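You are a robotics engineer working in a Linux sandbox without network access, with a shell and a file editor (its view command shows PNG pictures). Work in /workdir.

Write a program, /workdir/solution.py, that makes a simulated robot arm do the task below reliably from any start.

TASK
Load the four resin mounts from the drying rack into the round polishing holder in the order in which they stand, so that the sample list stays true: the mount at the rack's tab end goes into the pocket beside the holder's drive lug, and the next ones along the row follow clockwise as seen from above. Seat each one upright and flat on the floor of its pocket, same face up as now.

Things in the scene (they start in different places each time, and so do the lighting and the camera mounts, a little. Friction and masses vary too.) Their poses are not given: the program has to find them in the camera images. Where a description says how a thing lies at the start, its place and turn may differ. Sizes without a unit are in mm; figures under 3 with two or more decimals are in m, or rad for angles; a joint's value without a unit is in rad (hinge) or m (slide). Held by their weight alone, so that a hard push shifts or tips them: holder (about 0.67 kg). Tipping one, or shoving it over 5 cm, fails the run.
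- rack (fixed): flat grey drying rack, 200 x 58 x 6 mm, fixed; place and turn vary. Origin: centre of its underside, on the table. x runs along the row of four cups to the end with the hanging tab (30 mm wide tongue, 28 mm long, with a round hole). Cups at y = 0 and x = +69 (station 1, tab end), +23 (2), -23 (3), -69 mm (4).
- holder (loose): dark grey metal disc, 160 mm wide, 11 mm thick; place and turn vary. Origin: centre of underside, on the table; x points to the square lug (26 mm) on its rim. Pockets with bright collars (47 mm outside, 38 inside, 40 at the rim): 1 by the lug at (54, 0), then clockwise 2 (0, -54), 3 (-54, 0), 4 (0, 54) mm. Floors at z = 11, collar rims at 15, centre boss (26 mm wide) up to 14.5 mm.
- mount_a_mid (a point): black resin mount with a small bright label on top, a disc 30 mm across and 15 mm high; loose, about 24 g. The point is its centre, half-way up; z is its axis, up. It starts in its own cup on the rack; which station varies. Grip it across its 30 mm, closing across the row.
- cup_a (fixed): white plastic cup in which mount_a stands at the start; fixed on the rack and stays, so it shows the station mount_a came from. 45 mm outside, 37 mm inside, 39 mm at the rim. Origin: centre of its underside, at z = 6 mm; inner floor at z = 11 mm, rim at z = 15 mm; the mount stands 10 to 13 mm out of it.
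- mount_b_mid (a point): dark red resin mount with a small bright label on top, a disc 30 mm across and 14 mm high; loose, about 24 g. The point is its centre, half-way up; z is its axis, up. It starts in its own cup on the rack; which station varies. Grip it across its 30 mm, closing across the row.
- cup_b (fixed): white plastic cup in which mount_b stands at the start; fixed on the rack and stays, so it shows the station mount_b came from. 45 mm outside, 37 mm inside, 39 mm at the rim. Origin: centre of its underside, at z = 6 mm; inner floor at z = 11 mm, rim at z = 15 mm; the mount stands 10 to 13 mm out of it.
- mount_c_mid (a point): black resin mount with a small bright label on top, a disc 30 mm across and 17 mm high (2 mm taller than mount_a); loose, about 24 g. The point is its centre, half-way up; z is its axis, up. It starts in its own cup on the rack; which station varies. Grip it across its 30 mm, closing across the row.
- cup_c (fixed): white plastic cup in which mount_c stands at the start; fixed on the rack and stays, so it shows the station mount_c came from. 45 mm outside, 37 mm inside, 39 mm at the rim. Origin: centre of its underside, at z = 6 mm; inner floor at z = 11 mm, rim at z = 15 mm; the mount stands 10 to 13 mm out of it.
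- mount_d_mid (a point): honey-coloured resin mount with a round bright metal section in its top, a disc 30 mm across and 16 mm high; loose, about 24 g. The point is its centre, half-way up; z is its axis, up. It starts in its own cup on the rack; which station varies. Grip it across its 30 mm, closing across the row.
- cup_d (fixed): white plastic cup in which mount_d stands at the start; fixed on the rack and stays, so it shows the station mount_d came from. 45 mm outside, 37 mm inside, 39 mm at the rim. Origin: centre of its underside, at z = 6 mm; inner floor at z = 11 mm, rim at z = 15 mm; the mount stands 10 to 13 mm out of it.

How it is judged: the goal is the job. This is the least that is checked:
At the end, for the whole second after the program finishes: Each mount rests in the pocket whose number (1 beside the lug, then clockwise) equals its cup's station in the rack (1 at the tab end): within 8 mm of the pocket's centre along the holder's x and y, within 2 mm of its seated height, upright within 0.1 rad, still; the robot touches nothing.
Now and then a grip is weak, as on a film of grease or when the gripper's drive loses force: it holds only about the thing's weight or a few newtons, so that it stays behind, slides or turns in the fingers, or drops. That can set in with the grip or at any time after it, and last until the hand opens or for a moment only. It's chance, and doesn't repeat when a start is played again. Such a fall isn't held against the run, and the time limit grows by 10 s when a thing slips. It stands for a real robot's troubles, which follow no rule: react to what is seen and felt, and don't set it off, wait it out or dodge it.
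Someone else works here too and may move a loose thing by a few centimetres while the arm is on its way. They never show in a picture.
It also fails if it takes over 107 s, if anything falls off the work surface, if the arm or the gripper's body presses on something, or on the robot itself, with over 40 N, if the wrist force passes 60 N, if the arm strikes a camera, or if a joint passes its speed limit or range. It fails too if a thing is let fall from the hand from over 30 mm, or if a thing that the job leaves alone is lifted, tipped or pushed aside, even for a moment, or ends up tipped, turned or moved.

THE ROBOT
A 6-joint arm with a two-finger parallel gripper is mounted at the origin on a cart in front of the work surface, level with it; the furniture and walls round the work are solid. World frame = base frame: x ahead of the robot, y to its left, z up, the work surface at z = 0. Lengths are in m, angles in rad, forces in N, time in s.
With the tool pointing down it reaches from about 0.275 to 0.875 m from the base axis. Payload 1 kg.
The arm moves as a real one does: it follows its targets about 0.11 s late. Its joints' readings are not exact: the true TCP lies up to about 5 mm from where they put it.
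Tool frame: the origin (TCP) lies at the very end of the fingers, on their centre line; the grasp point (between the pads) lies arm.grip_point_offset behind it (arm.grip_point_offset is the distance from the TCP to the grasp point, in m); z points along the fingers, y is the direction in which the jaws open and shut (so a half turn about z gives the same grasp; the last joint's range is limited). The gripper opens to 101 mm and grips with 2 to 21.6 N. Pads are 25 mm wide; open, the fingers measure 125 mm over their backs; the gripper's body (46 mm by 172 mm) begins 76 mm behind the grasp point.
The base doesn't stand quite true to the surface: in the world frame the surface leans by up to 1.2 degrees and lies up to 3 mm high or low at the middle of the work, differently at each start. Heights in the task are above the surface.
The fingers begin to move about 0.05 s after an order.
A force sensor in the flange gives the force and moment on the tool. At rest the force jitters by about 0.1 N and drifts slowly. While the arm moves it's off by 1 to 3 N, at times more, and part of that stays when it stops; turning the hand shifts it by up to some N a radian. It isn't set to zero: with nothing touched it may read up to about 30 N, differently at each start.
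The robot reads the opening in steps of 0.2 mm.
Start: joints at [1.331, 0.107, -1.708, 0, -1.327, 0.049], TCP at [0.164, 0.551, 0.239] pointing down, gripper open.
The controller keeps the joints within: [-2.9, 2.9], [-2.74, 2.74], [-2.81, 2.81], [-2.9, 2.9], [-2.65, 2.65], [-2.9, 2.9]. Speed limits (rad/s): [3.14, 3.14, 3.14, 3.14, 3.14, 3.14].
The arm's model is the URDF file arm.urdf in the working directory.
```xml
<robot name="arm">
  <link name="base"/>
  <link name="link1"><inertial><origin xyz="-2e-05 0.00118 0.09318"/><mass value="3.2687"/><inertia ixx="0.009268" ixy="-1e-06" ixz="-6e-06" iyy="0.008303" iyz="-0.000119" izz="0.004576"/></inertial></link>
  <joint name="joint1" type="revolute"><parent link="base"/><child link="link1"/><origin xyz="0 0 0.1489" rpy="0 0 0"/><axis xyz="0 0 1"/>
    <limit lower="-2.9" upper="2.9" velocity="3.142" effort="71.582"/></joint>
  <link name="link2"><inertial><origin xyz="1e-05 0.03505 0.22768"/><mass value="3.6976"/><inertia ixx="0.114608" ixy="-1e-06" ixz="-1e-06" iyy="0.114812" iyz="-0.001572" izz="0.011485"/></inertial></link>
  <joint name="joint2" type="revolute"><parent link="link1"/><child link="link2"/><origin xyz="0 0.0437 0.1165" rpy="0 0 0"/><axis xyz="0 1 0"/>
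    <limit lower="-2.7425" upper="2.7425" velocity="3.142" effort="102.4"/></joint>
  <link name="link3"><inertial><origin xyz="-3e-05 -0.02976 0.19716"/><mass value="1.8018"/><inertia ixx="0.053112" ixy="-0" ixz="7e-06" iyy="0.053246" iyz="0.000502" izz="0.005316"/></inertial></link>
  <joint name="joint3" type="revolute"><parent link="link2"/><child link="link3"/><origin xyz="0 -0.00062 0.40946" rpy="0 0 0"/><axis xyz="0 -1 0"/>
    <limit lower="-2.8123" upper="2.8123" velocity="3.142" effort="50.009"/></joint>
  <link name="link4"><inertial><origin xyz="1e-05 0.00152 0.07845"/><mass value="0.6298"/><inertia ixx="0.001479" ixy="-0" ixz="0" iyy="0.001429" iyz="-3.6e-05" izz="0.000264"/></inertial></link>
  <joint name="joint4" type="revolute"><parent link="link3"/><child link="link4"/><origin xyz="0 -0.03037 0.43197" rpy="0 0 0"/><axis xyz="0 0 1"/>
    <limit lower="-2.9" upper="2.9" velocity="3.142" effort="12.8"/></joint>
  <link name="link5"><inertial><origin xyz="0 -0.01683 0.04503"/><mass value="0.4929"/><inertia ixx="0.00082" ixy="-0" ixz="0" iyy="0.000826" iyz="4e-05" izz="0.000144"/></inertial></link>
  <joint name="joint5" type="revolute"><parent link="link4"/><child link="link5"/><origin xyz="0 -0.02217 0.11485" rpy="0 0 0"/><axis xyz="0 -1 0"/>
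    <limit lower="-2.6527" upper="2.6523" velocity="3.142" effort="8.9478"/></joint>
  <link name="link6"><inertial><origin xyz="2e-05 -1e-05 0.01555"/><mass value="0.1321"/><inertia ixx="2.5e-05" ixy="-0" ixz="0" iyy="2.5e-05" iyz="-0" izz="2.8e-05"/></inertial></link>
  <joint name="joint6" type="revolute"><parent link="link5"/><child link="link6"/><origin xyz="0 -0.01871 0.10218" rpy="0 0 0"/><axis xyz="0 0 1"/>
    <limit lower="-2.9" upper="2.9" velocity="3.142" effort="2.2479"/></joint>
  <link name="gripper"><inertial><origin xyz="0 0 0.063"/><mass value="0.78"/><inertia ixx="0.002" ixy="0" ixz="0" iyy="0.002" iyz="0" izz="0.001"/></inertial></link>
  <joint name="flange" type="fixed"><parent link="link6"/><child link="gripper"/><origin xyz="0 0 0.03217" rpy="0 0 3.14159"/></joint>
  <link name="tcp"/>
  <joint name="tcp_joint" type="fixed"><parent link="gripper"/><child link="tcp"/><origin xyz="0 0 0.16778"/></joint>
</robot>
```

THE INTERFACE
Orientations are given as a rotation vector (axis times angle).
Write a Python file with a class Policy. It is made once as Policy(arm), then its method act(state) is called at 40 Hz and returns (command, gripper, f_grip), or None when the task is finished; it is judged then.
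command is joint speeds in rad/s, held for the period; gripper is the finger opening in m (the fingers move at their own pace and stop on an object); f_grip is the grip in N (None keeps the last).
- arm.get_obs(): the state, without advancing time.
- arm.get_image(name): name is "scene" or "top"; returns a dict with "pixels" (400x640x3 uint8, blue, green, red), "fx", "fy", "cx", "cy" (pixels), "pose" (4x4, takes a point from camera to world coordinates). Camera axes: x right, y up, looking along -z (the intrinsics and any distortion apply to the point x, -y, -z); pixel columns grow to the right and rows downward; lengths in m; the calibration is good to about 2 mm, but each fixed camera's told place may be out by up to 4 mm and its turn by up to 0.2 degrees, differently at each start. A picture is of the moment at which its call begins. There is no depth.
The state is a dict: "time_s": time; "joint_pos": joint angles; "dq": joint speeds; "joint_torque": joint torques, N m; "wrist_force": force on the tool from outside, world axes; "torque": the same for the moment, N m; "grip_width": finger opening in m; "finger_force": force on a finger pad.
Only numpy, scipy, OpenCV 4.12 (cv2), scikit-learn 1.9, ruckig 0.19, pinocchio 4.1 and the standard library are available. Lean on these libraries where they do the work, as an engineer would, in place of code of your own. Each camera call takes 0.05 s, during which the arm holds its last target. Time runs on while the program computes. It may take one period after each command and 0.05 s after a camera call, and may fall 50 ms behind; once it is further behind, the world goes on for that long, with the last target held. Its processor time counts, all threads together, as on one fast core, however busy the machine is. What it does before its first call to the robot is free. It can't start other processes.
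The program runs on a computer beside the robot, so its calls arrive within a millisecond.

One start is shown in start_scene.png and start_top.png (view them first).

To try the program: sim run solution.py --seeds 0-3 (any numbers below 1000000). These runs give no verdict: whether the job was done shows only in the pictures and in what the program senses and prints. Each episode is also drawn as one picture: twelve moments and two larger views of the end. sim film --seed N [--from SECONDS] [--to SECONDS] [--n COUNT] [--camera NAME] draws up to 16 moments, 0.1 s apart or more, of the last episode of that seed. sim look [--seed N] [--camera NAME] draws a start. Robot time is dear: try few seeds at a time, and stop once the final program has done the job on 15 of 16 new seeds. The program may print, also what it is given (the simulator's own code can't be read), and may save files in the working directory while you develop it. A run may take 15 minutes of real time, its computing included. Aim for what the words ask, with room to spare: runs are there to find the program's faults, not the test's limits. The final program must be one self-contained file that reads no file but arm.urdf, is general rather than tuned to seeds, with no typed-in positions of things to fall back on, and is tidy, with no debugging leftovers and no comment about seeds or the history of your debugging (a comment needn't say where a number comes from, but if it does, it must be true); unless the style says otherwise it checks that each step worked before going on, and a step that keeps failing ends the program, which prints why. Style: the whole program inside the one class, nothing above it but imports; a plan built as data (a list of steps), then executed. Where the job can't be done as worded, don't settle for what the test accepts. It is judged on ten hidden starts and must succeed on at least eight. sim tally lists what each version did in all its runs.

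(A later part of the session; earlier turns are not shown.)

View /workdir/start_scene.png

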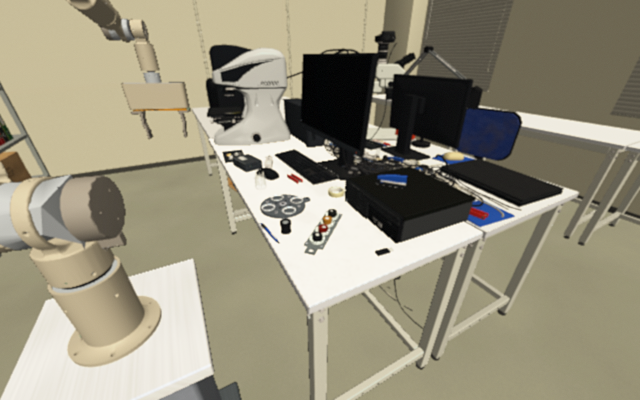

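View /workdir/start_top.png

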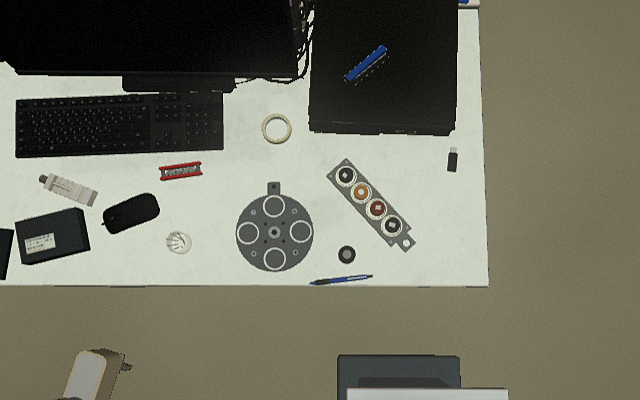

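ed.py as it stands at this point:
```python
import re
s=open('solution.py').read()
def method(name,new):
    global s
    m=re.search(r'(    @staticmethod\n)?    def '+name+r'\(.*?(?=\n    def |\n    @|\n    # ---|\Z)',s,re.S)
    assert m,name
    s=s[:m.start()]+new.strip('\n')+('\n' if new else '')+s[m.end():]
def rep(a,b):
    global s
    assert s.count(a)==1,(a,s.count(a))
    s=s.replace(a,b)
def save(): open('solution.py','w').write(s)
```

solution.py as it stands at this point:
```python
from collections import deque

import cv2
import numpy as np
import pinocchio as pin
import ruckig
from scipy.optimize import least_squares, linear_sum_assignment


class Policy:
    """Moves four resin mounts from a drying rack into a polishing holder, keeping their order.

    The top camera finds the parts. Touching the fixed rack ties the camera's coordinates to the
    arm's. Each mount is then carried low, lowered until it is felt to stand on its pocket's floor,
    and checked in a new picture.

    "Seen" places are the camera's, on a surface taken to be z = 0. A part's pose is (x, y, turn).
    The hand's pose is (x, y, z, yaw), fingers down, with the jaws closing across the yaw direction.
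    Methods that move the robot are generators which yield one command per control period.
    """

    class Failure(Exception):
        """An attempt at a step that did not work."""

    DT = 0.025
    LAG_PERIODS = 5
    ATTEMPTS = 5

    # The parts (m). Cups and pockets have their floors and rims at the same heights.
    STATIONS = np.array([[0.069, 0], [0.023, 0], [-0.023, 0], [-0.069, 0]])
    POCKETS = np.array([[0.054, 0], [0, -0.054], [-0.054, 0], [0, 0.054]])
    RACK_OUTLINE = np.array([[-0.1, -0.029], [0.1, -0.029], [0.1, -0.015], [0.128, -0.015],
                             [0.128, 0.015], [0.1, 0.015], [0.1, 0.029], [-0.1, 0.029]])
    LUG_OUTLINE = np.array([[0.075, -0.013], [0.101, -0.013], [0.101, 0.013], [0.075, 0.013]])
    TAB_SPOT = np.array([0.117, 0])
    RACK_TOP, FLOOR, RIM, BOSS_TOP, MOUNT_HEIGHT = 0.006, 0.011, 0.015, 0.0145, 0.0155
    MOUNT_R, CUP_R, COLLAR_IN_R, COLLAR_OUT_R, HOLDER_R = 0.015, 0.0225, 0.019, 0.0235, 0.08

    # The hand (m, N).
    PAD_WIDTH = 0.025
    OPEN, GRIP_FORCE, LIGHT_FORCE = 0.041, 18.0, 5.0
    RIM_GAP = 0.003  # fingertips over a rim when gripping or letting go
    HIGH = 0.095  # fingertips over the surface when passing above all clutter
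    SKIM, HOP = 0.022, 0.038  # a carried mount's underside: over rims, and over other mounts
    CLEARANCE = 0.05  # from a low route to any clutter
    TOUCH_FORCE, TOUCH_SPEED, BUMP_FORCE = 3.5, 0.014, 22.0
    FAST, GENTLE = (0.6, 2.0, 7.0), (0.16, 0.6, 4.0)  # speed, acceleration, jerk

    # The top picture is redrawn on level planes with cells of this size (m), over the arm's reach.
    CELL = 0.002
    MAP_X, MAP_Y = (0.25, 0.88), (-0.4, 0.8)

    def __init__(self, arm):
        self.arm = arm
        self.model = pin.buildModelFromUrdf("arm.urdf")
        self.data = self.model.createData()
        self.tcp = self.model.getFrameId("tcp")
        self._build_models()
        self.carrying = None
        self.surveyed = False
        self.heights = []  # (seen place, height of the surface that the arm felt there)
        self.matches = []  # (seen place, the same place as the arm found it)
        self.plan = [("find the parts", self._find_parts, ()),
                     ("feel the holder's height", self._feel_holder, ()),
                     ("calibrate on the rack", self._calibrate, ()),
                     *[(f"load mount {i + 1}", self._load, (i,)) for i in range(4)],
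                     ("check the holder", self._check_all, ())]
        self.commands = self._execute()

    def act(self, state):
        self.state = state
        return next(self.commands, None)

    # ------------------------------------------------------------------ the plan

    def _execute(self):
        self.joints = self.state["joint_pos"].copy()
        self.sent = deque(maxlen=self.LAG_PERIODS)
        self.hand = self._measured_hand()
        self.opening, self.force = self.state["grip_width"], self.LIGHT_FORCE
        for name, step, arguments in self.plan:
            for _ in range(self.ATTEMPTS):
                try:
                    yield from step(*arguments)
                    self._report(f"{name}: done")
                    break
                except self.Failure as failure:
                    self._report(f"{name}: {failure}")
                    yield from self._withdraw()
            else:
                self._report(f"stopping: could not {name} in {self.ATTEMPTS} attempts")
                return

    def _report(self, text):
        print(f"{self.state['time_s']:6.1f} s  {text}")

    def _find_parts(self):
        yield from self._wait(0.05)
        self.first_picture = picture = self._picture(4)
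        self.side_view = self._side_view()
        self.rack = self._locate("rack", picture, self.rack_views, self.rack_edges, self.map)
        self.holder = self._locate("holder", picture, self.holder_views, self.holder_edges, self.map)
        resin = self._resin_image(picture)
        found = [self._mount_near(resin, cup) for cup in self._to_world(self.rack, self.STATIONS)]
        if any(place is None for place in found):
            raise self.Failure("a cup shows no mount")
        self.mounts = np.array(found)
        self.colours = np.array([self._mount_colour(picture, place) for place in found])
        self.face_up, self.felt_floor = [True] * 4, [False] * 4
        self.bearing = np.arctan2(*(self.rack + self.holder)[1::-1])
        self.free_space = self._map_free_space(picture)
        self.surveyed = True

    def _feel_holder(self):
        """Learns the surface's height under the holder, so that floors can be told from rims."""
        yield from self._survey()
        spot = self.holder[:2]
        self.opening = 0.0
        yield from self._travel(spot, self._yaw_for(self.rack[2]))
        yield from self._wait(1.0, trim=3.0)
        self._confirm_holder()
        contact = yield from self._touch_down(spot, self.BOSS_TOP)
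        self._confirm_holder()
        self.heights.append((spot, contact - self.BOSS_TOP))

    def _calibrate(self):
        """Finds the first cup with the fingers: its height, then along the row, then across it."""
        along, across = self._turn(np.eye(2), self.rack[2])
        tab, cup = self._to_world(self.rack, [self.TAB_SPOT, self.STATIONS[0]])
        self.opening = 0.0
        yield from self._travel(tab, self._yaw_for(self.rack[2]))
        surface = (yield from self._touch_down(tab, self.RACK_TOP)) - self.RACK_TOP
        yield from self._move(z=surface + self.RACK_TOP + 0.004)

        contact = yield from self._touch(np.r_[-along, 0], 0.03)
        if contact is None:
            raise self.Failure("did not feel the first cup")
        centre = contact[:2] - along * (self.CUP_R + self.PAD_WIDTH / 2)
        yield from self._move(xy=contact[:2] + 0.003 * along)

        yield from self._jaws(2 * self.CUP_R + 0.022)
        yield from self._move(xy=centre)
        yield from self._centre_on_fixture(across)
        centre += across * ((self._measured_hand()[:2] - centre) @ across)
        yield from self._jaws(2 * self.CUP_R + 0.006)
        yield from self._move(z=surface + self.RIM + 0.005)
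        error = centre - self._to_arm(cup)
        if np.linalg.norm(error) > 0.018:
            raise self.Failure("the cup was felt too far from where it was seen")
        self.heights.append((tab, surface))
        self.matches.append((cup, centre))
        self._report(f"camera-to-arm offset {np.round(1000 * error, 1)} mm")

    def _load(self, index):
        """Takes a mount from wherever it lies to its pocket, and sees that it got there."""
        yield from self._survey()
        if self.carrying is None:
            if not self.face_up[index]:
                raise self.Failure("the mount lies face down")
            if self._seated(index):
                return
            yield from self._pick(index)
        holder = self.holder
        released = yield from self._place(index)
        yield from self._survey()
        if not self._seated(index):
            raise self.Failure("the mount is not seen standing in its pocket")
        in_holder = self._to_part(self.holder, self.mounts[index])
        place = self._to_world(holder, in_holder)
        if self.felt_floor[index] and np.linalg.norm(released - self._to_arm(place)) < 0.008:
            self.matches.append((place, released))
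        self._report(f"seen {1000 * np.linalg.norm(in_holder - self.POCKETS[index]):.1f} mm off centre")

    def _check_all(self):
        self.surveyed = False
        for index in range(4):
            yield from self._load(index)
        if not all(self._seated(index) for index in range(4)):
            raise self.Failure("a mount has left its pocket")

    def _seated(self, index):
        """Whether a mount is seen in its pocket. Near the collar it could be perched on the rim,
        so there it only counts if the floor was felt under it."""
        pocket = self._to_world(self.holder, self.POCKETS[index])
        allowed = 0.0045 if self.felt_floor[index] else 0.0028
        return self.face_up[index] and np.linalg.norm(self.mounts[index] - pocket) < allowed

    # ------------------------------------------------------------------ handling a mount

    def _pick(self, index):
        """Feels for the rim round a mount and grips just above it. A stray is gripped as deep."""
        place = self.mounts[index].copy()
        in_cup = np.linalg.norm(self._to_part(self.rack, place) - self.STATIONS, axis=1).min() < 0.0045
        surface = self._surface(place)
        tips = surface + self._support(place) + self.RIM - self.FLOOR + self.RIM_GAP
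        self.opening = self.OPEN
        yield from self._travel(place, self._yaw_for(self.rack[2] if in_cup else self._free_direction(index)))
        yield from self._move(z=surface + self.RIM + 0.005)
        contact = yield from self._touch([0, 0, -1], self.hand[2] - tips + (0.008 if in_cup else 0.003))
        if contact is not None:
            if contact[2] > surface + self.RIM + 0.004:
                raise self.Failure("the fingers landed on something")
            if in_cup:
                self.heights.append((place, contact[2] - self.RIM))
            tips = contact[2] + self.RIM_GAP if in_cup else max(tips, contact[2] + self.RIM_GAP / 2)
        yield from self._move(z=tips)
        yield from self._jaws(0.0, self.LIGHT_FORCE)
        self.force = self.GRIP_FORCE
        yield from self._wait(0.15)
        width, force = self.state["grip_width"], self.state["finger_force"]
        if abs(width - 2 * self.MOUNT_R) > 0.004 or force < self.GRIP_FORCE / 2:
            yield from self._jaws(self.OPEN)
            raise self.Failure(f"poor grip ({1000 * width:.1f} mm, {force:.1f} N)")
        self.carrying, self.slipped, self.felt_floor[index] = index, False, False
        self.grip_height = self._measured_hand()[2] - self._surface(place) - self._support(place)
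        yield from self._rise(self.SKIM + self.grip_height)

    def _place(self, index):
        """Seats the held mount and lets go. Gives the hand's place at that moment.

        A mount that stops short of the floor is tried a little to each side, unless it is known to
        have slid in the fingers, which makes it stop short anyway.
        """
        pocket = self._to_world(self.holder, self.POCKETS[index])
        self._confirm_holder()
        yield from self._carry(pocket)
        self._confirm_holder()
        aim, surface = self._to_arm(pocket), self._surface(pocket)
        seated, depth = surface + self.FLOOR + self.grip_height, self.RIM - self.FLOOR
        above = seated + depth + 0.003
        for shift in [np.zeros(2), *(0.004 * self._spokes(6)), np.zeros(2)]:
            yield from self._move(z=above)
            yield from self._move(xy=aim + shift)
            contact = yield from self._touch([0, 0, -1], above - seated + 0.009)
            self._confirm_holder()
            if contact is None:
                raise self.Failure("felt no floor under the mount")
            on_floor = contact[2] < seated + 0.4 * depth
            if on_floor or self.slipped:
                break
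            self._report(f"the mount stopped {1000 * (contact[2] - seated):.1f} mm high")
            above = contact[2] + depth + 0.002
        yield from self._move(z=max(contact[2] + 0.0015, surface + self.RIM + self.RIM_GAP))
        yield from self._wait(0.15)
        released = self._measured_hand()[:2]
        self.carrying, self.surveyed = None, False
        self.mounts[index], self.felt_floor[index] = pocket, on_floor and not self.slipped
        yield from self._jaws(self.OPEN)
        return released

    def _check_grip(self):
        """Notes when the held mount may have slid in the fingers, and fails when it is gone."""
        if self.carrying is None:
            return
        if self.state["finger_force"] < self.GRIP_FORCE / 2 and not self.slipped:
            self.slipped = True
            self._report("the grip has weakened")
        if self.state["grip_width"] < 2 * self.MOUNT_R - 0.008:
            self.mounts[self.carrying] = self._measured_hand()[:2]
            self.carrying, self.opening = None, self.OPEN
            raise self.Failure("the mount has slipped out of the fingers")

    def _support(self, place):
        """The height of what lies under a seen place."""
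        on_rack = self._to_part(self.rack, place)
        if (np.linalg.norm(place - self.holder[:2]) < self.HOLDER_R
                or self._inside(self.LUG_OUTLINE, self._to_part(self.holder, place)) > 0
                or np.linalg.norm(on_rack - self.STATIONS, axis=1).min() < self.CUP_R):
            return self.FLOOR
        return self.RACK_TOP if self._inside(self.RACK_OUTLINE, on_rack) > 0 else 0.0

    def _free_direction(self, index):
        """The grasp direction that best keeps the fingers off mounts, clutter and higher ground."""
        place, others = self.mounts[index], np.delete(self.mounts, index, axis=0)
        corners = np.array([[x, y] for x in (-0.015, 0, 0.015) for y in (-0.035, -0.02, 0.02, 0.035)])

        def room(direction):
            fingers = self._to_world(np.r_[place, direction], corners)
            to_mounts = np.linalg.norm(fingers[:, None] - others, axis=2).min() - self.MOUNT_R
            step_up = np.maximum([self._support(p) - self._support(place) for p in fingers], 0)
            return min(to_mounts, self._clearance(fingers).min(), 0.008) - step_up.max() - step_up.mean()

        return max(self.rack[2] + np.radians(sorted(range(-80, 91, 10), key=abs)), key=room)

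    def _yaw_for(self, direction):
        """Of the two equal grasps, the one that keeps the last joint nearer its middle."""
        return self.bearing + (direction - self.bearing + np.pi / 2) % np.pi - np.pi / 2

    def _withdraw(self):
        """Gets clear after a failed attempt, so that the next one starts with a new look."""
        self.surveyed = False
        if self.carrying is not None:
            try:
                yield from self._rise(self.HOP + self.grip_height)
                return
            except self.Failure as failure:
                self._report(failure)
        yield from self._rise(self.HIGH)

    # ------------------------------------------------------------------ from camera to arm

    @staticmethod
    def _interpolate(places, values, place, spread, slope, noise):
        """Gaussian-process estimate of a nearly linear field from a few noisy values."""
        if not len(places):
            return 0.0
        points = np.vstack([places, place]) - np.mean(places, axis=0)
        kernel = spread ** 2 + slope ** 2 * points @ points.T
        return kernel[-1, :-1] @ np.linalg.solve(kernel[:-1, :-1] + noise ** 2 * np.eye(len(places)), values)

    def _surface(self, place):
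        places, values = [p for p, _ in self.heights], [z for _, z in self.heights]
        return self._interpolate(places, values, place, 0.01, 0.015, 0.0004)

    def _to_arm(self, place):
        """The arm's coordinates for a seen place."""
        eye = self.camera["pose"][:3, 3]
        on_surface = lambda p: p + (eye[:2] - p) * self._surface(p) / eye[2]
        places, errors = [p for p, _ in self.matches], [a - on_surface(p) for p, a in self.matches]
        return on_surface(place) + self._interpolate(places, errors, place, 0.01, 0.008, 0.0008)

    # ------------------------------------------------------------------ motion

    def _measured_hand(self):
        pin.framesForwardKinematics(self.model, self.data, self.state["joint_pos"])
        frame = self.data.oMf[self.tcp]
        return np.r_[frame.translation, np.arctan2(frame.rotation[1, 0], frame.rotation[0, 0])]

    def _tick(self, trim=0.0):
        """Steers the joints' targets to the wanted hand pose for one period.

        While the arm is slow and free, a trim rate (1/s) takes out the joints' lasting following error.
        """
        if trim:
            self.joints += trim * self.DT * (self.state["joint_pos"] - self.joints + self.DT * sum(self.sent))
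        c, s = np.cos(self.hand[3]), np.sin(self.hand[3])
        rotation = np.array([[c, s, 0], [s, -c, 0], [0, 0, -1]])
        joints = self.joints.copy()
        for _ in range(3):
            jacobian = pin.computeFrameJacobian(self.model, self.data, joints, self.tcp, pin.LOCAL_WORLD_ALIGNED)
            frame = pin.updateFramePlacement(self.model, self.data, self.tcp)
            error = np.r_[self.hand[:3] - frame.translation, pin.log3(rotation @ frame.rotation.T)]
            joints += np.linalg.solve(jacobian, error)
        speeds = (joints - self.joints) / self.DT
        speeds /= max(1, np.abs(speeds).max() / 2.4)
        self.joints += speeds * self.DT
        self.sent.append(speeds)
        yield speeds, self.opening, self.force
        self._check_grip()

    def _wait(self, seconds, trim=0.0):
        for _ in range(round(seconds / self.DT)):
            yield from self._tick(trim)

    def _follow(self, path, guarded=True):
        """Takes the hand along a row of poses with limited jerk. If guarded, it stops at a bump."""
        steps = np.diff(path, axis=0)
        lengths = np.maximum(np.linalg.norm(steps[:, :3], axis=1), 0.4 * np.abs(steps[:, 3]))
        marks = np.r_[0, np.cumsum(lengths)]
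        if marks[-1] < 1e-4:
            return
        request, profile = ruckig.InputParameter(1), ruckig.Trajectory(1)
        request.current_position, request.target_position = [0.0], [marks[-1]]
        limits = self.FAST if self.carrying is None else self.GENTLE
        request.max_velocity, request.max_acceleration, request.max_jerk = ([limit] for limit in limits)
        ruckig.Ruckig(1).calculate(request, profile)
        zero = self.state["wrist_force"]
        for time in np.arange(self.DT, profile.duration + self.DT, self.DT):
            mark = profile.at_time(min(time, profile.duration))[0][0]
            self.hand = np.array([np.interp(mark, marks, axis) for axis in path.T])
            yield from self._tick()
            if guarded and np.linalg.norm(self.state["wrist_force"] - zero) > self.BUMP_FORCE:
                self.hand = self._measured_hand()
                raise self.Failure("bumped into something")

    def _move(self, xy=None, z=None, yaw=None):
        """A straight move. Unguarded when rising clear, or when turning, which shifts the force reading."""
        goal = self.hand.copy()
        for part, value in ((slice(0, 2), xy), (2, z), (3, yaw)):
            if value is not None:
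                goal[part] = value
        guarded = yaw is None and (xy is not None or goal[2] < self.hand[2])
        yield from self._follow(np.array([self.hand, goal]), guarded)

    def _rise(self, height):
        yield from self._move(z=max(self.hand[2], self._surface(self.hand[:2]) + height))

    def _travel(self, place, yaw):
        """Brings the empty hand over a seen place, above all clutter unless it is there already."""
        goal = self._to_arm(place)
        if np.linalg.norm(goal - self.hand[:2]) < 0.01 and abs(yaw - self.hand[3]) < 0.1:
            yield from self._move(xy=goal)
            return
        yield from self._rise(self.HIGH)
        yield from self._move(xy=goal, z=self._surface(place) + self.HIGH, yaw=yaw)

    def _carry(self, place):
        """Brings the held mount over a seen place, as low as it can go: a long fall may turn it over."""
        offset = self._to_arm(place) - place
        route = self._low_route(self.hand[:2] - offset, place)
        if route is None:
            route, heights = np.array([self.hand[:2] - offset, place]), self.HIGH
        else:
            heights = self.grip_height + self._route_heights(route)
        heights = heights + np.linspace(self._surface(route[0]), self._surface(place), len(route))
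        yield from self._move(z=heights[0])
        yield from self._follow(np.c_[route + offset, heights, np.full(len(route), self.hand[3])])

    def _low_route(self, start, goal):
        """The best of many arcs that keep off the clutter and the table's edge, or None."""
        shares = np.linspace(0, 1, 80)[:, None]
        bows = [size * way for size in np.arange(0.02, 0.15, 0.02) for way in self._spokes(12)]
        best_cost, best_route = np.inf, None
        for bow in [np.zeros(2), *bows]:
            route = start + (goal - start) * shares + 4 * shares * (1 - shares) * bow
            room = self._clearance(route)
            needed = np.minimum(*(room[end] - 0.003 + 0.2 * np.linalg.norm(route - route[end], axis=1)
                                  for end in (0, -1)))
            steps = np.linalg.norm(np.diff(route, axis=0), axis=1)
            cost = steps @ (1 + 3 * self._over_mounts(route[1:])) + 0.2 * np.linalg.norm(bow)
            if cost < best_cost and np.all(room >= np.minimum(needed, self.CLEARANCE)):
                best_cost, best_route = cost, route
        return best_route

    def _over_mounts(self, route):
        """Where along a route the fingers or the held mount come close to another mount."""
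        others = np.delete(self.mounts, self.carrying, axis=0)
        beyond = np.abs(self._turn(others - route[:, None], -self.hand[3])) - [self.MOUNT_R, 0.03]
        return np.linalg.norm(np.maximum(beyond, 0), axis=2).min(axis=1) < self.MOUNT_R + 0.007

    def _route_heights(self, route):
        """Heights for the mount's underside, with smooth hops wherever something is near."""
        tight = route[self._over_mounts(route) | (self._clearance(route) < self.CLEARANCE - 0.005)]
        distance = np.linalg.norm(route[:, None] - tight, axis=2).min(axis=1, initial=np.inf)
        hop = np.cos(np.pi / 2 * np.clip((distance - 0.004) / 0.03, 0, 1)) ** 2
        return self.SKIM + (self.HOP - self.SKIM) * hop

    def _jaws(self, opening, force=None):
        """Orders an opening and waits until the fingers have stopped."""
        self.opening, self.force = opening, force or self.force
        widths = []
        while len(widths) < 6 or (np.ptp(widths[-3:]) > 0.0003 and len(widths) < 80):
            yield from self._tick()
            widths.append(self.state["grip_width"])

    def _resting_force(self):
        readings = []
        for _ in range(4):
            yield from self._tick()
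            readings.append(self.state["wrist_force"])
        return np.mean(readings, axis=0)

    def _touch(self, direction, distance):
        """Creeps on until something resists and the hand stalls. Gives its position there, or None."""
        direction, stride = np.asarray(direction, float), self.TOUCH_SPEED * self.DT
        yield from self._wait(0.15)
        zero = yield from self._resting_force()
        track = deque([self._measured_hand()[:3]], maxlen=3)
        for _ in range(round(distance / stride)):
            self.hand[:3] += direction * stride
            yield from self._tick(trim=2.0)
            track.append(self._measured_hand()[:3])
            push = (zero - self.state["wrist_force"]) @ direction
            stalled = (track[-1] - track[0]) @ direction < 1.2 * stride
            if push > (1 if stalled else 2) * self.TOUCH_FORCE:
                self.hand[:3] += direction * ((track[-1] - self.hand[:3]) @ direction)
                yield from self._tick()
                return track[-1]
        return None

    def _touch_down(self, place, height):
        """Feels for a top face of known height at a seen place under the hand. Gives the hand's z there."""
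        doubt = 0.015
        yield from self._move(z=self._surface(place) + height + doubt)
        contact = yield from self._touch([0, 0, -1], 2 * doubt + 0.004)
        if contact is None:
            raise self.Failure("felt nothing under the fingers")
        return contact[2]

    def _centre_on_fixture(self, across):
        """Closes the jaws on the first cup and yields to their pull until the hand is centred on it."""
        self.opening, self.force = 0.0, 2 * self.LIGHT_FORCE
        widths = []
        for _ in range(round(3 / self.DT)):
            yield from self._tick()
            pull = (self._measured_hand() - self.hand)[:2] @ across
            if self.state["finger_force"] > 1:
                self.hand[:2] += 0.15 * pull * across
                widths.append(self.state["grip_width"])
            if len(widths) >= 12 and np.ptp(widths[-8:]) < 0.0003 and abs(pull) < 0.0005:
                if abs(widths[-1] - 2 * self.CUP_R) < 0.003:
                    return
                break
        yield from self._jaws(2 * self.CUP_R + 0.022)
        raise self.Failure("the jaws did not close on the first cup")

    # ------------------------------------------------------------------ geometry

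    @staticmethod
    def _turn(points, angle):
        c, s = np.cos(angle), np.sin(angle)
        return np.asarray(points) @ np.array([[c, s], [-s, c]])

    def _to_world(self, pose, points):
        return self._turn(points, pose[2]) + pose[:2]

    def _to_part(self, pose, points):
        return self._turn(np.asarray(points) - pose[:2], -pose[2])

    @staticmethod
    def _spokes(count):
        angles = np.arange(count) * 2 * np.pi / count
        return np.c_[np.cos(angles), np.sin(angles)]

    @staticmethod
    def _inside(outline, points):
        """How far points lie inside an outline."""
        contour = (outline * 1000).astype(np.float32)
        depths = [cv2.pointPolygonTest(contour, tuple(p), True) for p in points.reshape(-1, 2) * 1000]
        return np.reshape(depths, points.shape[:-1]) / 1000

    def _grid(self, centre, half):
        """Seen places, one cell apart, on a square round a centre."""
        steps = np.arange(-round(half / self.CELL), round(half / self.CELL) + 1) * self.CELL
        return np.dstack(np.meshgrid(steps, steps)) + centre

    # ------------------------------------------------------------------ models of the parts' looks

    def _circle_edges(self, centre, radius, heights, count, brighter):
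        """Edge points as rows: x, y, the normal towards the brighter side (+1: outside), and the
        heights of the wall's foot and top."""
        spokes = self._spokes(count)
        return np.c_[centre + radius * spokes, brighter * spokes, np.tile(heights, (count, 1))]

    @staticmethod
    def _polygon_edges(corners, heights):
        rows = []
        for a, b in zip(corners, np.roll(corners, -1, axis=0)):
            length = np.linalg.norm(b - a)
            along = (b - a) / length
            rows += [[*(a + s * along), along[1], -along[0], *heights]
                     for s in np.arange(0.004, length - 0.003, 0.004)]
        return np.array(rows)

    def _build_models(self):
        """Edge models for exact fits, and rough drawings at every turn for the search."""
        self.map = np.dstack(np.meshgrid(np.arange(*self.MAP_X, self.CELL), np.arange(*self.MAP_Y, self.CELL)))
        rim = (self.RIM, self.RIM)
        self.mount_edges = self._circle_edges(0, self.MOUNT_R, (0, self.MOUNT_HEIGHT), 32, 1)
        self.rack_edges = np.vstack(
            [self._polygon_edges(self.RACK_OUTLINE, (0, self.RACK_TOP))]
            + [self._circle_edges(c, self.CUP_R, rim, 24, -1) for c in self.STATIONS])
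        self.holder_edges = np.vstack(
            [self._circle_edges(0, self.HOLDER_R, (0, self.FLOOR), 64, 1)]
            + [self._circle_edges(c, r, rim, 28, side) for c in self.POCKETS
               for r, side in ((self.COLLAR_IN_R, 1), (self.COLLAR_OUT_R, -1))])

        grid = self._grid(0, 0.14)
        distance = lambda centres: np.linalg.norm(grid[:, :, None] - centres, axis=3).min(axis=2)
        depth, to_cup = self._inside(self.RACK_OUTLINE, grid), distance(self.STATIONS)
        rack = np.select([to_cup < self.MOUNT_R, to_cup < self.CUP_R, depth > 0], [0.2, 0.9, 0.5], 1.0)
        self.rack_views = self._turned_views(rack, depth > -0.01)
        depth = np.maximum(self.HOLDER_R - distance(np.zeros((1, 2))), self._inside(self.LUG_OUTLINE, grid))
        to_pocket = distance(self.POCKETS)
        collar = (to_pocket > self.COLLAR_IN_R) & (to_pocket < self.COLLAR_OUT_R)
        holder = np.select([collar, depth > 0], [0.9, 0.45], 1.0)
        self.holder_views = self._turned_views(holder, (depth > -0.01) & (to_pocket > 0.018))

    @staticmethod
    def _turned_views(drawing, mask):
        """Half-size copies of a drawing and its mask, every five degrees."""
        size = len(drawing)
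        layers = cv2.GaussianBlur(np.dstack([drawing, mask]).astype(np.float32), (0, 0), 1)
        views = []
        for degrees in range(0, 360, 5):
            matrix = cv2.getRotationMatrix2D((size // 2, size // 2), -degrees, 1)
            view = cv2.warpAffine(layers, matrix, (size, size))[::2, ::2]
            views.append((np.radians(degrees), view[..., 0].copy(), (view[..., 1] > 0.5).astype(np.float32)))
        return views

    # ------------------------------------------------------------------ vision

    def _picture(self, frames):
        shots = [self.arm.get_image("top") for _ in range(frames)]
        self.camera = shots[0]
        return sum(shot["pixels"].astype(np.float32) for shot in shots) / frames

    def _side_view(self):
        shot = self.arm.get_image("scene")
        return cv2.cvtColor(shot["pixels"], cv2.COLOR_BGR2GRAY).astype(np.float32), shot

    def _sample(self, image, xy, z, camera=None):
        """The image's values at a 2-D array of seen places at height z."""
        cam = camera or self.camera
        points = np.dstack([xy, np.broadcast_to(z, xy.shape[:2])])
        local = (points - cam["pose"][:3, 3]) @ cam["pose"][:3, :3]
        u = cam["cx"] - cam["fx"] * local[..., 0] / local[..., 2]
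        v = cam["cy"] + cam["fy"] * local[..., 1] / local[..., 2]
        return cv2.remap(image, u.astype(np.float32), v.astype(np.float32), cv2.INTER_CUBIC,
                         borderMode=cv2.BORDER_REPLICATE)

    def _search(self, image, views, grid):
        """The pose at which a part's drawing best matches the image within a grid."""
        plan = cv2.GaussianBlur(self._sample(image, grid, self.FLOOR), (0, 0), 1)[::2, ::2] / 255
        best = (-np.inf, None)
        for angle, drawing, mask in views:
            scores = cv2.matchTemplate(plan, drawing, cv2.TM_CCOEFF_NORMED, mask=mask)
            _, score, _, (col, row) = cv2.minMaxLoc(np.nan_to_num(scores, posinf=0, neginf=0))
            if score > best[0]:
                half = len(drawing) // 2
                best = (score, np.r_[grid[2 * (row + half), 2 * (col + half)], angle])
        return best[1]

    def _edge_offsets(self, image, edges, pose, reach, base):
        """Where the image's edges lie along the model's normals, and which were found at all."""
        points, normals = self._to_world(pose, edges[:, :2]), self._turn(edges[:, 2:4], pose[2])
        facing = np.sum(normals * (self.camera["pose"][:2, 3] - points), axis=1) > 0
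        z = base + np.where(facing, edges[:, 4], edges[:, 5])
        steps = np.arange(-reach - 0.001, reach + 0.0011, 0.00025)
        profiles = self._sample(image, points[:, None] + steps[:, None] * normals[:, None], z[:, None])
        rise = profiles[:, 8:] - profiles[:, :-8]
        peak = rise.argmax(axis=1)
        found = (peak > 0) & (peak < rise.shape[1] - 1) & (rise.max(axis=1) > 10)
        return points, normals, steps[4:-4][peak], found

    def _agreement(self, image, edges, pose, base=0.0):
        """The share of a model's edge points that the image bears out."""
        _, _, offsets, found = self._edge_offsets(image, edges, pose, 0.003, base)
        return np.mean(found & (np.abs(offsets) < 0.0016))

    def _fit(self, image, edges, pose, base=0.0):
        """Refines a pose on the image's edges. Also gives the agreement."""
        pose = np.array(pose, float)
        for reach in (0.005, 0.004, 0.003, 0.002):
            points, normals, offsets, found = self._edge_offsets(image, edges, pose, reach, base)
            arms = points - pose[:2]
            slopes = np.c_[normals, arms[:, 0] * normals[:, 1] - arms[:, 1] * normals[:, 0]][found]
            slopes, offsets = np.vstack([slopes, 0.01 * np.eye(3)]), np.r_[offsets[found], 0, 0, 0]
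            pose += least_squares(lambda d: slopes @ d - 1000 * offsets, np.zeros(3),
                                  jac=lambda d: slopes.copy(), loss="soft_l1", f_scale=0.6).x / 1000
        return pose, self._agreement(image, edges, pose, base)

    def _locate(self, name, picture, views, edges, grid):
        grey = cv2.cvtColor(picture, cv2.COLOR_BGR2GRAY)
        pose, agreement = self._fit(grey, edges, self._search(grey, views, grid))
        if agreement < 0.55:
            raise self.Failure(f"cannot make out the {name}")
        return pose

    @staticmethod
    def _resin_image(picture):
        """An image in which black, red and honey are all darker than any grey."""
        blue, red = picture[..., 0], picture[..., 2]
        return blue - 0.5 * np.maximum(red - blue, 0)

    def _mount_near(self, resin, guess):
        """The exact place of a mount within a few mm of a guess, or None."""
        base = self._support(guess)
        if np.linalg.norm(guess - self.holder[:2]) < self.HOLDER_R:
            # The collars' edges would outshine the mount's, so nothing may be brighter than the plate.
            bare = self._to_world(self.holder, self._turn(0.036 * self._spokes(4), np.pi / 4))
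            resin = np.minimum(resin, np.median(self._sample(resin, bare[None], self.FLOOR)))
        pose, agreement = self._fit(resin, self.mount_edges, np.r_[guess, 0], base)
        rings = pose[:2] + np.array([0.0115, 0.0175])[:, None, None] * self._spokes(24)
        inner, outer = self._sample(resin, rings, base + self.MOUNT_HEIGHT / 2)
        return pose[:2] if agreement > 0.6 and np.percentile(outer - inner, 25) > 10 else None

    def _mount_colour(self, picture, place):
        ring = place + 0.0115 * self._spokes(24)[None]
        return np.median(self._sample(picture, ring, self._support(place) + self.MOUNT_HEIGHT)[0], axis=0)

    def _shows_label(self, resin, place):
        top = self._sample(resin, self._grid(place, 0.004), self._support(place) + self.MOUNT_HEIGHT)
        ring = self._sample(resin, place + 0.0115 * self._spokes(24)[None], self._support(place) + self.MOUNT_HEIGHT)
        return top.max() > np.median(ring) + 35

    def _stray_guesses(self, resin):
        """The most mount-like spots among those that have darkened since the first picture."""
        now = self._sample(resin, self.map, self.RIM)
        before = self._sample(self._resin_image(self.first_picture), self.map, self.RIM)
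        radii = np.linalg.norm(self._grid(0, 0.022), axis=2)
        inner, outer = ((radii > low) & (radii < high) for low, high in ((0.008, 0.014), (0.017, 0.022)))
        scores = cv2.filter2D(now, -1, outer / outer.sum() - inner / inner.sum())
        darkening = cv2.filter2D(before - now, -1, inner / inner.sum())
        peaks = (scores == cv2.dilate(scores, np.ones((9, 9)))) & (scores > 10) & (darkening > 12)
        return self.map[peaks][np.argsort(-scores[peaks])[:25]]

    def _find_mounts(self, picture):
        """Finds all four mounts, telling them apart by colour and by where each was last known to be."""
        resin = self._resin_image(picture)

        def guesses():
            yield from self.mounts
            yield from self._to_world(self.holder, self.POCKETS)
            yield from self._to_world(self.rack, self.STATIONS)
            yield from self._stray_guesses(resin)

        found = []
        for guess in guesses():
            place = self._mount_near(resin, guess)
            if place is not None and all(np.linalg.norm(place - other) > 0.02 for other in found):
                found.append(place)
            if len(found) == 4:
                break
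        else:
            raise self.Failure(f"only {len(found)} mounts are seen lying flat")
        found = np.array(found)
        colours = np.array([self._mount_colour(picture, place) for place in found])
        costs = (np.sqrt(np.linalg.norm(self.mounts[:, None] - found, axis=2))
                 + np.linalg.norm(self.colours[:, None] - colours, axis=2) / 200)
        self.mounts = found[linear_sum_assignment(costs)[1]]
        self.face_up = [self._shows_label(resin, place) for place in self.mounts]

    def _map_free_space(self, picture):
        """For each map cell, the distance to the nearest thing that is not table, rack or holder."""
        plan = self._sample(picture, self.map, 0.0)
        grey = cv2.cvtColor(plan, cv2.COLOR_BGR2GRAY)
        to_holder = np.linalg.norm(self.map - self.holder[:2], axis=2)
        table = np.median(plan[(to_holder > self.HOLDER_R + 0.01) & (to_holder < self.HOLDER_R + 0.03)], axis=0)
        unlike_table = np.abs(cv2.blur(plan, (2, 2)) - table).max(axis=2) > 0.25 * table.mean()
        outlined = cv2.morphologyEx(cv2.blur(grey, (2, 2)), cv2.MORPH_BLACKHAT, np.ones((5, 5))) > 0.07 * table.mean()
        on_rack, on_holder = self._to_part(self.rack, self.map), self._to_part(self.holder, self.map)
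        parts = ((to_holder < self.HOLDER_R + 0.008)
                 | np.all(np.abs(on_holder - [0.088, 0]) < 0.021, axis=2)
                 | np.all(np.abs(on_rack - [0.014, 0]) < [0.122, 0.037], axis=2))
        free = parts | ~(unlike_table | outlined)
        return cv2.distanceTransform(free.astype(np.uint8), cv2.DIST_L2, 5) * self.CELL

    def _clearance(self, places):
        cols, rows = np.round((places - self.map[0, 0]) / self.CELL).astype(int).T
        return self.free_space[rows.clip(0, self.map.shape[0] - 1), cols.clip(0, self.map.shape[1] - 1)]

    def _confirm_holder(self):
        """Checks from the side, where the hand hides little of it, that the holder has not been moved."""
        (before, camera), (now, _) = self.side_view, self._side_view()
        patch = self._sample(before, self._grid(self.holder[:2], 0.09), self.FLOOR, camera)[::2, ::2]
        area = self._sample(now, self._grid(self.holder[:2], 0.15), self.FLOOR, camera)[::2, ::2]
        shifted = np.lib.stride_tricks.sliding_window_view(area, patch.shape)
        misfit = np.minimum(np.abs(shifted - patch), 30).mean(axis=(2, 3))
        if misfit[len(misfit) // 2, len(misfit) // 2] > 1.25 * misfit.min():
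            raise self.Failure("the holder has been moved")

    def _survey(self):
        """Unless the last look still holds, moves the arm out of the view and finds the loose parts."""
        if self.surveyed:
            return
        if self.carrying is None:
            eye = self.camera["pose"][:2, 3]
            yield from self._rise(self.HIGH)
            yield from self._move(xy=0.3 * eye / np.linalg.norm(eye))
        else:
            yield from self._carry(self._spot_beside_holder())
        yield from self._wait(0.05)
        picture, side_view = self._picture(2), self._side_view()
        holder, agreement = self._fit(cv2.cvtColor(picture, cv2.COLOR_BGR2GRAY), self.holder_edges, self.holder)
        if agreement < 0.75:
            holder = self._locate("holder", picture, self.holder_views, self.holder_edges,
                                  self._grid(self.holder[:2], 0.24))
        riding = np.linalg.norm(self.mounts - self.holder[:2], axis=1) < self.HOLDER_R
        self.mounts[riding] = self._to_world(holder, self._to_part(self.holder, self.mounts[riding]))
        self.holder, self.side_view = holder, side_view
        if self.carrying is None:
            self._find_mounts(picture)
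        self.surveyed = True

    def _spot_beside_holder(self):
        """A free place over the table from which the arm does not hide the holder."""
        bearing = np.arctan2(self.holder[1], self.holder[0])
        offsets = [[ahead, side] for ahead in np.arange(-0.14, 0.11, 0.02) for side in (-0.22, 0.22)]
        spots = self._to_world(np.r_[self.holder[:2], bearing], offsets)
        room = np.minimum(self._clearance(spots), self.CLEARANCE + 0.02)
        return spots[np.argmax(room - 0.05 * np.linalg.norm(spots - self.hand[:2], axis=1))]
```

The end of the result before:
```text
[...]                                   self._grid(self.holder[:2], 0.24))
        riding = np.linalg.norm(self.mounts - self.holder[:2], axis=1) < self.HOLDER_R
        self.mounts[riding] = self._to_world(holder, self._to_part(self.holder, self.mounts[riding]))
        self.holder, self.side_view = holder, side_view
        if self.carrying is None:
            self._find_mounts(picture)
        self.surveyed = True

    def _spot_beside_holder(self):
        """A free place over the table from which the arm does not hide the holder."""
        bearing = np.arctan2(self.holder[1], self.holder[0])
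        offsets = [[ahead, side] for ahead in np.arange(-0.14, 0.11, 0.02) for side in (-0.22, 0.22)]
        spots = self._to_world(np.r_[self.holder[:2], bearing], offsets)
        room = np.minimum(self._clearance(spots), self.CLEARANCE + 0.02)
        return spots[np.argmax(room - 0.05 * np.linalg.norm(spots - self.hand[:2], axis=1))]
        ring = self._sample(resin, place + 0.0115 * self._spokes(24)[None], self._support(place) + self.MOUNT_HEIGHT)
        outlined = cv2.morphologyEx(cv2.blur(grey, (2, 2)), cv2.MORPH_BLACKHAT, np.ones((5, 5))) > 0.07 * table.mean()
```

```bash
cd /workdir; cat > e7.py <<'E'
import ed,re
from ed import method,rep
method('_check_all','''
    def _check_all(self):
        """Takes a last look, and reloads any mount that has been disturbed."""
        self.surveyed = False
        for index in range(4):
            if self.carrying in (None, index):
                yield from self._load(index)
        if not all(self._seated(index) for index in range(4)):
            raise self.Failure("a mount has left its pocket")
''')
rep("        self.bearing = np.arctan2(*(self.rack + self.holder)[1::-1])\n","        middle = (self.rack + self.holder) / 2\n        self.bearing = np.arctan2(middle[1], middle[0])\n")
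method('_shows_label','''
    def _shows_label(self, resin, place):
        z = self._support(place) + self.MOUNT_HEIGHT
        ring = self._sample(resin, place + 0.0115 * self._spokes(24)[None], z)
        return self._sample(resin, self._grid(place, 0.004), z).max() > np.median(ring) + 35
''')
rep("""        outlined = cv2.morphologyEx(cv2.blur(grey, (2, 2)), cv2.MORPH_BLACKHAT, np.ones((5, 5))) > 0.07 * table.mean()
""","""        thin_lines = cv2.morphologyEx(cv2.blur(grey, (2, 2)), cv2.MORPH_BLACKHAT, np.ones((5, 5)))
        outlined = thin_lines > 0.07 * table.mean()  # shows clear things such as glass
""")
rep("    LAG_PERIODS = 5\n","    LAG_PERIODS = 5  # how far the arm follows behind its targets\n")
rep("""        self.carrying = None
        self.surveyed = False
        self.heights""","""        self.carrying = None  # index of the mount in the hand
        self.surveyed = False  # whether the last look at the loose parts still holds
        self.heights""")
rep("""    def _find_parts(self):
""","""    def _find_parts(self):
        \"\"\"Finds the rack, the holder and the clutter, and numbers the mounts from the tab end.\"\"\"
""")
ed.save()
E
python3 e7.py; sed -n '/from camera to arm/,/-- geometry/p' solution.py; sim run solution.py --seeds 100-107 | grep -v 'load mount .: done\|parts: done\|height: done\|rack: done\|printed'
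```

```text
    # ------------------------------------------------------------------ from camera to arm

    @staticmethod
    def _interpolate(places, values, place, spread, slope, noise):
        """Gaussian-process estimate of a nearly linear field from a few noisy values."""
        if not len(places):
            return 0.0
        points = np.vstack([places, place]) - np.mean(places, axis=0)
        kernel = spread ** 2 + slope ** 2 * points @ points.T
        return kernel[-1, :-1] @ np.linalg.solve(kernel[:-1, :-1] + noise ** 2 * np.eye(len(places)), values)

    def _surface(self, place):
        places, values = [p for p, _ in self.heights], [z for _, z in self.heights]
        return self._interpolate(places, values, place, 0.01, 0.015, 0.0004)

    def _to_arm(self, place):
        """The arm's coordinates for a seen place."""
        eye = self.camera["pose"][:3, 3]
        on_surface = lambda p: p + (eye[:2] - p) * self._surface(p) / eye[2]
        places, errors = [p for p, _ in self.matches], [a - on_surface(p) for p, a in self.matches]
        return on_surface(place) + self._interpolate(places, errors, place, 0.01, 0.008, 0.0008)

    # ------------------------------------------------------------------ motion

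    def _measured_hand(self):
        pin.framesForwardKinematics(self.model, self.data, self.state["joint_pos"])
        frame = self.data.oMf[self.tcp]
        return np.r_[frame.translation, np.arctan2(frame.rotation[1, 0], frame.rotation[0, 0])]

    def _tick(self, trim=0.0):
        """Steers the joints' targets to the wanted hand pose for one period.

        While the arm is slow and free, a trim rate (1/s) takes out the joints' lasting following error.
        """
        if trim:
            self.joints += trim * self.DT * (self.state["joint_pos"] - self.joints + self.DT * sum(self.sent))
        c, s = np.cos(self.hand[3]), np.sin(self.hand[3])
        rotation = np.array([[c, s, 0], [s, -c, 0], [0, 0, -1]])
        joints = self.joints.copy()
        for _ in range(3):
            jacobian = pin.computeFrameJacobian(self.model, self.data, joints, self.tcp, pin.LOCAL_WORLD_ALIGNED)
            frame = pin.updateFramePlacement(self.model, self.data, self.tcp)
            error = np.r_[self.hand[:3] - frame.translation, pin.log3(rotation @ frame.rotation.T)]
            joints += np.linalg.solve(jacobian, error)
        speeds = (joints - self.joints) / self.DT
        speeds /= max(1, np.abs(speeds).max() / 2.4)
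        self.joints += speeds * self.DT
        self.sent.append(speeds)
        yield speeds, self.opening, self.force
        self._check_grip()

    def _wait(self, seconds, trim=0.0):
        for _ in range(round(seconds / self.DT)):
            yield from self._tick(trim)

    def _follow(self, path, guarded=True):
        """Takes the hand along a row of poses with limited jerk. If guarded, it stops at a bump."""
        steps = np.diff(path, axis=0)
        lengths = np.maximum(np.linalg.norm(steps[:, :3], axis=1), 0.4 * np.abs(steps[:, 3]))
        marks = np.r_[0, np.cumsum(lengths)]
        if marks[-1] < 1e-4:
            return
        request, profile = ruckig.InputParameter(1), ruckig.Trajectory(1)
        request.current_position, request.target_position = [0.0], [marks[-1]]
        limits = self.FAST if self.carrying is None else self.GENTLE
        request.max_velocity, request.max_acceleration, request.max_jerk = ([limit] for limit in limits)
        ruckig.Ruckig(1).calculate(request, profile)
        zero = self.state["wrist_force"]
        for time in np.arange(self.DT, profile.duration + self.DT, self.DT):
            mark = profile.at_time(min(time, profile.duration))[0][0]
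            self.hand = np.array([np.interp(mark, marks, axis) for axis in path.T])
            yield from self._tick()
            if guarded and np.linalg.norm(self.state["wrist_force"] - zero) > self.BUMP_FORCE:
                self.hand = self._measured_hand()
                raise self.Failure("bumped into something")

    def _move(self, xy=None, z=None, yaw=None):
        """A straight move. Unguarded when rising clear, or when turning, which shifts the force reading."""
        goal = self.hand.copy()
        for part, value in ((slice(0, 2), xy), (2, z), (3, yaw)):
            if value is not None:
                goal[part] = value
        guarded = yaw is None and (xy is not None or goal[2] < self.hand[2])
        yield from self._follow(np.array([self.hand, goal]), guarded)

    def _rise(self, height):
        yield from self._move(z=max(self.hand[2], self._surface(self.hand[:2]) + height))

    def _travel(self, place, yaw):
        """Brings the empty hand over a seen place, above all clutter unless it is there already."""
        goal = self._to_arm(place)
        if np.linalg.norm(goal - self.hand[:2]) < 0.01 and abs(yaw - self.hand[3]) < 0.1:
            yield from self._move(xy=goal)
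            return
        yield from self._rise(self.HIGH)
        yield from self._move(xy=goal, z=self._surface(place) + self.HIGH, yaw=yaw)

    def _carry(self, place):
        """Brings the held mount over a seen place, as low as it can go: a long fall may turn it over."""
        offset = self._to_arm(place) - place
        route = self._low_route(self.hand[:2] - offset, place)
        if route is None:
            route, heights = np.array([self.hand[:2] - offset, place]), self.HIGH
        else:
            heights = self.grip_height + self._route_heights(route)
        heights = heights + np.linspace(self._surface(route[0]), self._surface(place), len(route))
        yield from self._move(z=heights[0])
        yield from self._follow(np.c_[route + offset, heights, np.full(len(route), self.hand[3])])

    def _low_route(self, start, goal):
        """The best of many arcs that keep off the clutter and the table's edge, or None."""
        shares = np.linspace(0, 1, 80)[:, None]
        bows = [size * way for size in np.arange(0.02, 0.15, 0.02) for way in self._spokes(12)]
        best_cost, best_route = np.inf, None
        for bow in [np.zeros(2), *bows]:
            route = start + (goal - start) * shares + 4 * shares * (1 - shares) * bow
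            room = self._clearance(route)
            needed = np.minimum(*(room[end] - 0.003 + 0.2 * np.linalg.norm(route - route[end], axis=1)
                                  for end in (0, -1)))
            steps = np.linalg.norm(np.diff(route, axis=0), axis=1)
            cost = steps @ (1 + 3 * self._over_mounts(route[1:])) + 0.2 * np.linalg.norm(bow)
            if cost < best_cost and np.all(room >= np.minimum(needed, self.CLEARANCE)):
                best_cost, best_route = cost, route
        return best_route

    def _over_mounts(self, route):
        """Where along a route the fingers or the held mount come close to another mount."""
        others = np.delete(self.mounts, self.carrying, axis=0)
        beyond = np.abs(self._turn(others - route[:, None], -self.hand[3])) - [self.MOUNT_R, 0.03]
        return np.linalg.norm(np.maximum(beyond, 0), axis=2).min(axis=1) < self.MOUNT_R + 0.007

    def _route_heights(self, route):
        """Heights for the mount's underside, with smooth hops wherever something is near."""
        tight = route[self._over_mounts(route) | (self._clearance(route) < self.CLEARANCE - 0.005)]
        distance = np.linalg.norm(route[:, None] - tight, axis=2).min(axis=1, initial=np.inf)
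        hop = np.cos(np.pi / 2 * np.clip((distance - 0.004) / 0.03, 0, 1)) ** 2
        return self.SKIM + (self.HOP - self.SKIM) * hop

    def _jaws(self, opening, force=None):
        """Orders an opening and waits until the fingers have stopped."""
        self.opening, self.force = opening, force or self.force
        widths = []
        while len(widths) < 6 or (np.ptp(widths[-3:]) > 0.0003 and len(widths) < 80):
            yield from self._tick()
            widths.append(self.state["grip_width"])

    def _resting_force(self):
        readings = []
        for _ in range(4):
            yield from self._tick()
            readings.append(self.state["wrist_force"])
        return np.mean(readings, axis=0)

    def _touch(self, direction, distance):
        """Creeps on until something resists and the hand stalls. Gives its position there, or None."""
        direction, stride = np.asarray(direction, float), self.TOUCH_SPEED * self.DT
        yield from self._wait(0.15)
        zero = yield from self._resting_force()
        track = deque([self._measured_hand()[:3]], maxlen=3)
        for _ in range(round(distance / stride)):
            self.hand[:3] += direction * stride
            yield from self._tick(trim=2.0)
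            track.append(self._measured_hand()[:3])
            push = (zero - self.state["wrist_force"]) @ direction
            stalled = (track[-1] - track[0]) @ direction < 1.2 * stride
            if push > (1 if stalled else 2) * self.TOUCH_FORCE:
                self.hand[:3] += direction * ((track[-1] - self.hand[:3]) @ direction)
                yield from self._tick()
                return track[-1]
        return None

    def _touch_down(self, place, height):
        """Feels for a top face of known height at a seen place under the hand. Gives the hand's z there."""
        doubt = 0.015
        yield from self._move(z=self._surface(place) + height + doubt)
        contact = yield from self._touch([0, 0, -1], 2 * doubt + 0.004)
        if contact is None:
            raise self.Failure("felt nothing under the fingers")
        return contact[2]

    def _centre_on_fixture(self, across):
        """Closes the jaws on the first cup and yields to their pull until the hand is centred on it."""
        self.opening, self.force = 0.0, 2 * self.LIGHT_FORCE
        widths = []
        for _ in range(round(3 / self.DT)):
            yield from self._tick()
            pull = (self._measured_hand() - self.hand)[:2] @ across
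            if self.state["finger_force"] > 1:
                self.hand[:2] += 0.15 * pull * across
                widths.append(self.state["grip_width"])
            if len(widths) >= 12 and np.ptp(widths[-8:]) < 0.0003 and abs(pull) < 0.0005:
                if abs(widths[-1] - 2 * self.CUP_R) < 0.003:
                    return
                break
        yield from self._jaws(2 * self.CUP_R + 0.022)
        raise self.Failure("the jaws did not close on the first cup")

    # ------------------------------------------------------------------ geometry
seed 100: ran (57.68 s, 0.68 s of it while the program computed)
  peaks (forces smoothed over 0.04 s; joint_speed as a share of its limit): {'wrist_N': 6.75, 'joint_speed': 0.49}
      14.6 s  camera-to-arm offset [2.3 4.1] mm
      23.8 s  seen 1.3 mm off centre
      34.0 s  seen 2.2 mm off centre
      44.5 s  seen 1.0 mm off centre
      55.8 s  seen 0.7 mm off centre
      56.2 s  check the holder: done
seed 101: ran (53.67 s, 0.59 s of it while the program computed)
  peaks (forces smoothed over 0.04 s; joint_speed as a share of its limit): {'wrist_N': 5.53, 'joint_speed': 0.47}
      14.3 s  camera-to-arm offset [-2.1 -3.7] mm
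      22.2 s  seen 2.6 mm off centre
      31.5 s  seen 1.4 mm off centre
      41.3 s  seen 1.4 mm off centre
      52.0 s  seen 0.3 mm off centre
      52.2 s  check the holder: done
seed 102: ran (59.65 s, 0.8 s of it while the program computed)
  peaks (forces smoothed over 0.04 s; joint_speed as a share of its limit): {'wrist_N': 8.86, 'joint_speed': 0.49}; upsets: ['holder was moved 26 mm at 2.3 s']
       4.0 s  feel the holder's height: the holder has been moved
      18.4 s  camera-to-arm offset [-5.  -6.7] mm
      26.1 s  seen 1.5 mm off centre
      36.1 s  seen 0.5 mm off centre
      46.9 s  seen 1.5 mm off centre
      58.0 s  seen 1.5 mm off centre
      58.2 s  check the holder: done
seed 103: ran (59.63 s, 0.8 s of it while the program computed)
  peaks (forces smoothed over 0.04 s; joint_speed as a share of its limit): {'wrist_N': 11.86, 'joint_speed': 0.49}; upsets: ['holder was moved 18 mm at 2.1 s']
       3.8 s  feel the holder's height: the holder has been moved
      18.9 s  camera-to-arm offset [ -0.1 -12. ] mm
      27.4 s  seen 3.4 mm off centre
      37.7 s  seen 0.6 mm off centre
      47.7 s  seen 0.9 mm off centre
      58.0 s  seen 1.1 mm off centre
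      58.2 s  check the holder: done
seed 104: ran (55.62 s, 0.64 s of it while the program computed)
  peaks (forces smoothed over 0.04 s; joint_speed as a share of its limit): {'wrist_N': 9.8, 'joint_speed': 0.45}
      14.2 s  camera-to-arm offset [ 4.3 -2.7] mm
      22.3 s  seen 0.8 mm off centre
      32.9 s  seen 0.6 mm off centre
      43.3 s  seen 1.4 mm off centre
      53.7 s  seen 0.9 mm off centre
      54.2 s  check the holder: done
seed 105: ran (60.27 s, 0.74 s of it while the program computed)
  peaks (forces smoothed over 0.04 s; joint_speed as a share of its limit): {'wrist_N': 6.64, 'joint_speed': 0.47}; upsets: ['holder was moved 29 mm at 2.1 s']
       3.6 s  feel the holder's height: the holder has been moved
      18.3 s  camera-to-arm offset [-2.5 -8.3] mm
      27.3 s  seen 0.5 mm off centre
      38.5 s  seen 2.4 mm off centre
      48.8 s  seen 1.0 mm off centre
      58.6 s  seen 0.8 mm off centre
      58.8 s  check the holder: done
seed 106: ran (60.64 s, 0.64 s of it while the program computed)
  peaks (forces smoothed over 0.04 s; joint_speed as a share of its limit): {'wrist_N': 6.94, 'joint_speed': 0.48}
      14.2 s  camera-to-arm offset [-0.2 -0.3] mm
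      22.9 s  seen 0.9 mm off centre
      32.7 s  seen 2.4 mm off centre
      36.3 s  load mount 3: poor grip (29.7 mm, 5.6 N)
      48.5 s  seen 2.3 mm off centre
      59.0 s  seen 2.7 mm off centre
      59.2 s  check the holder: done
seed 107: ran (58.38 s, 0.66 s of it while the program computed)
  peaks (forces smoothed over 0.04 s; joint_speed as a share of its limit): {'wrist_N': 7.14, 'joint_speed': 0.61}
      14.9 s  camera-to-arm offset [ 4.5 -0.2] mm
      24.8 s  seen 1.9 mm off centre
      35.6 s  seen 1.2 mm off centre
      46.1 s  seen 1.5 mm off centre
      56.5 s  seen 1.5 mm off centre
      56.9 s  check the holder: done
seed 100 drawn, picture: /workdir/pics/film_31_100.png
seed 101 drawn, picture: /workdir/pics/film_31_101.png
seed 102 drawn, picture: /workdir/pics/film_31_102.png
seed 103 drawn, picture: /workdir/pics/film_31_103.png
seed 104 drawn, picture: /workdir/pics/film_31_104.png
seed 105 drawn, picture: /workdir/pics/film_31_105.png
seed 106 drawn, picture: /workdir/pics/film_31_106.png
seed 107 drawn, picture: /workdir/pics/film_31_107.png
8 run
```

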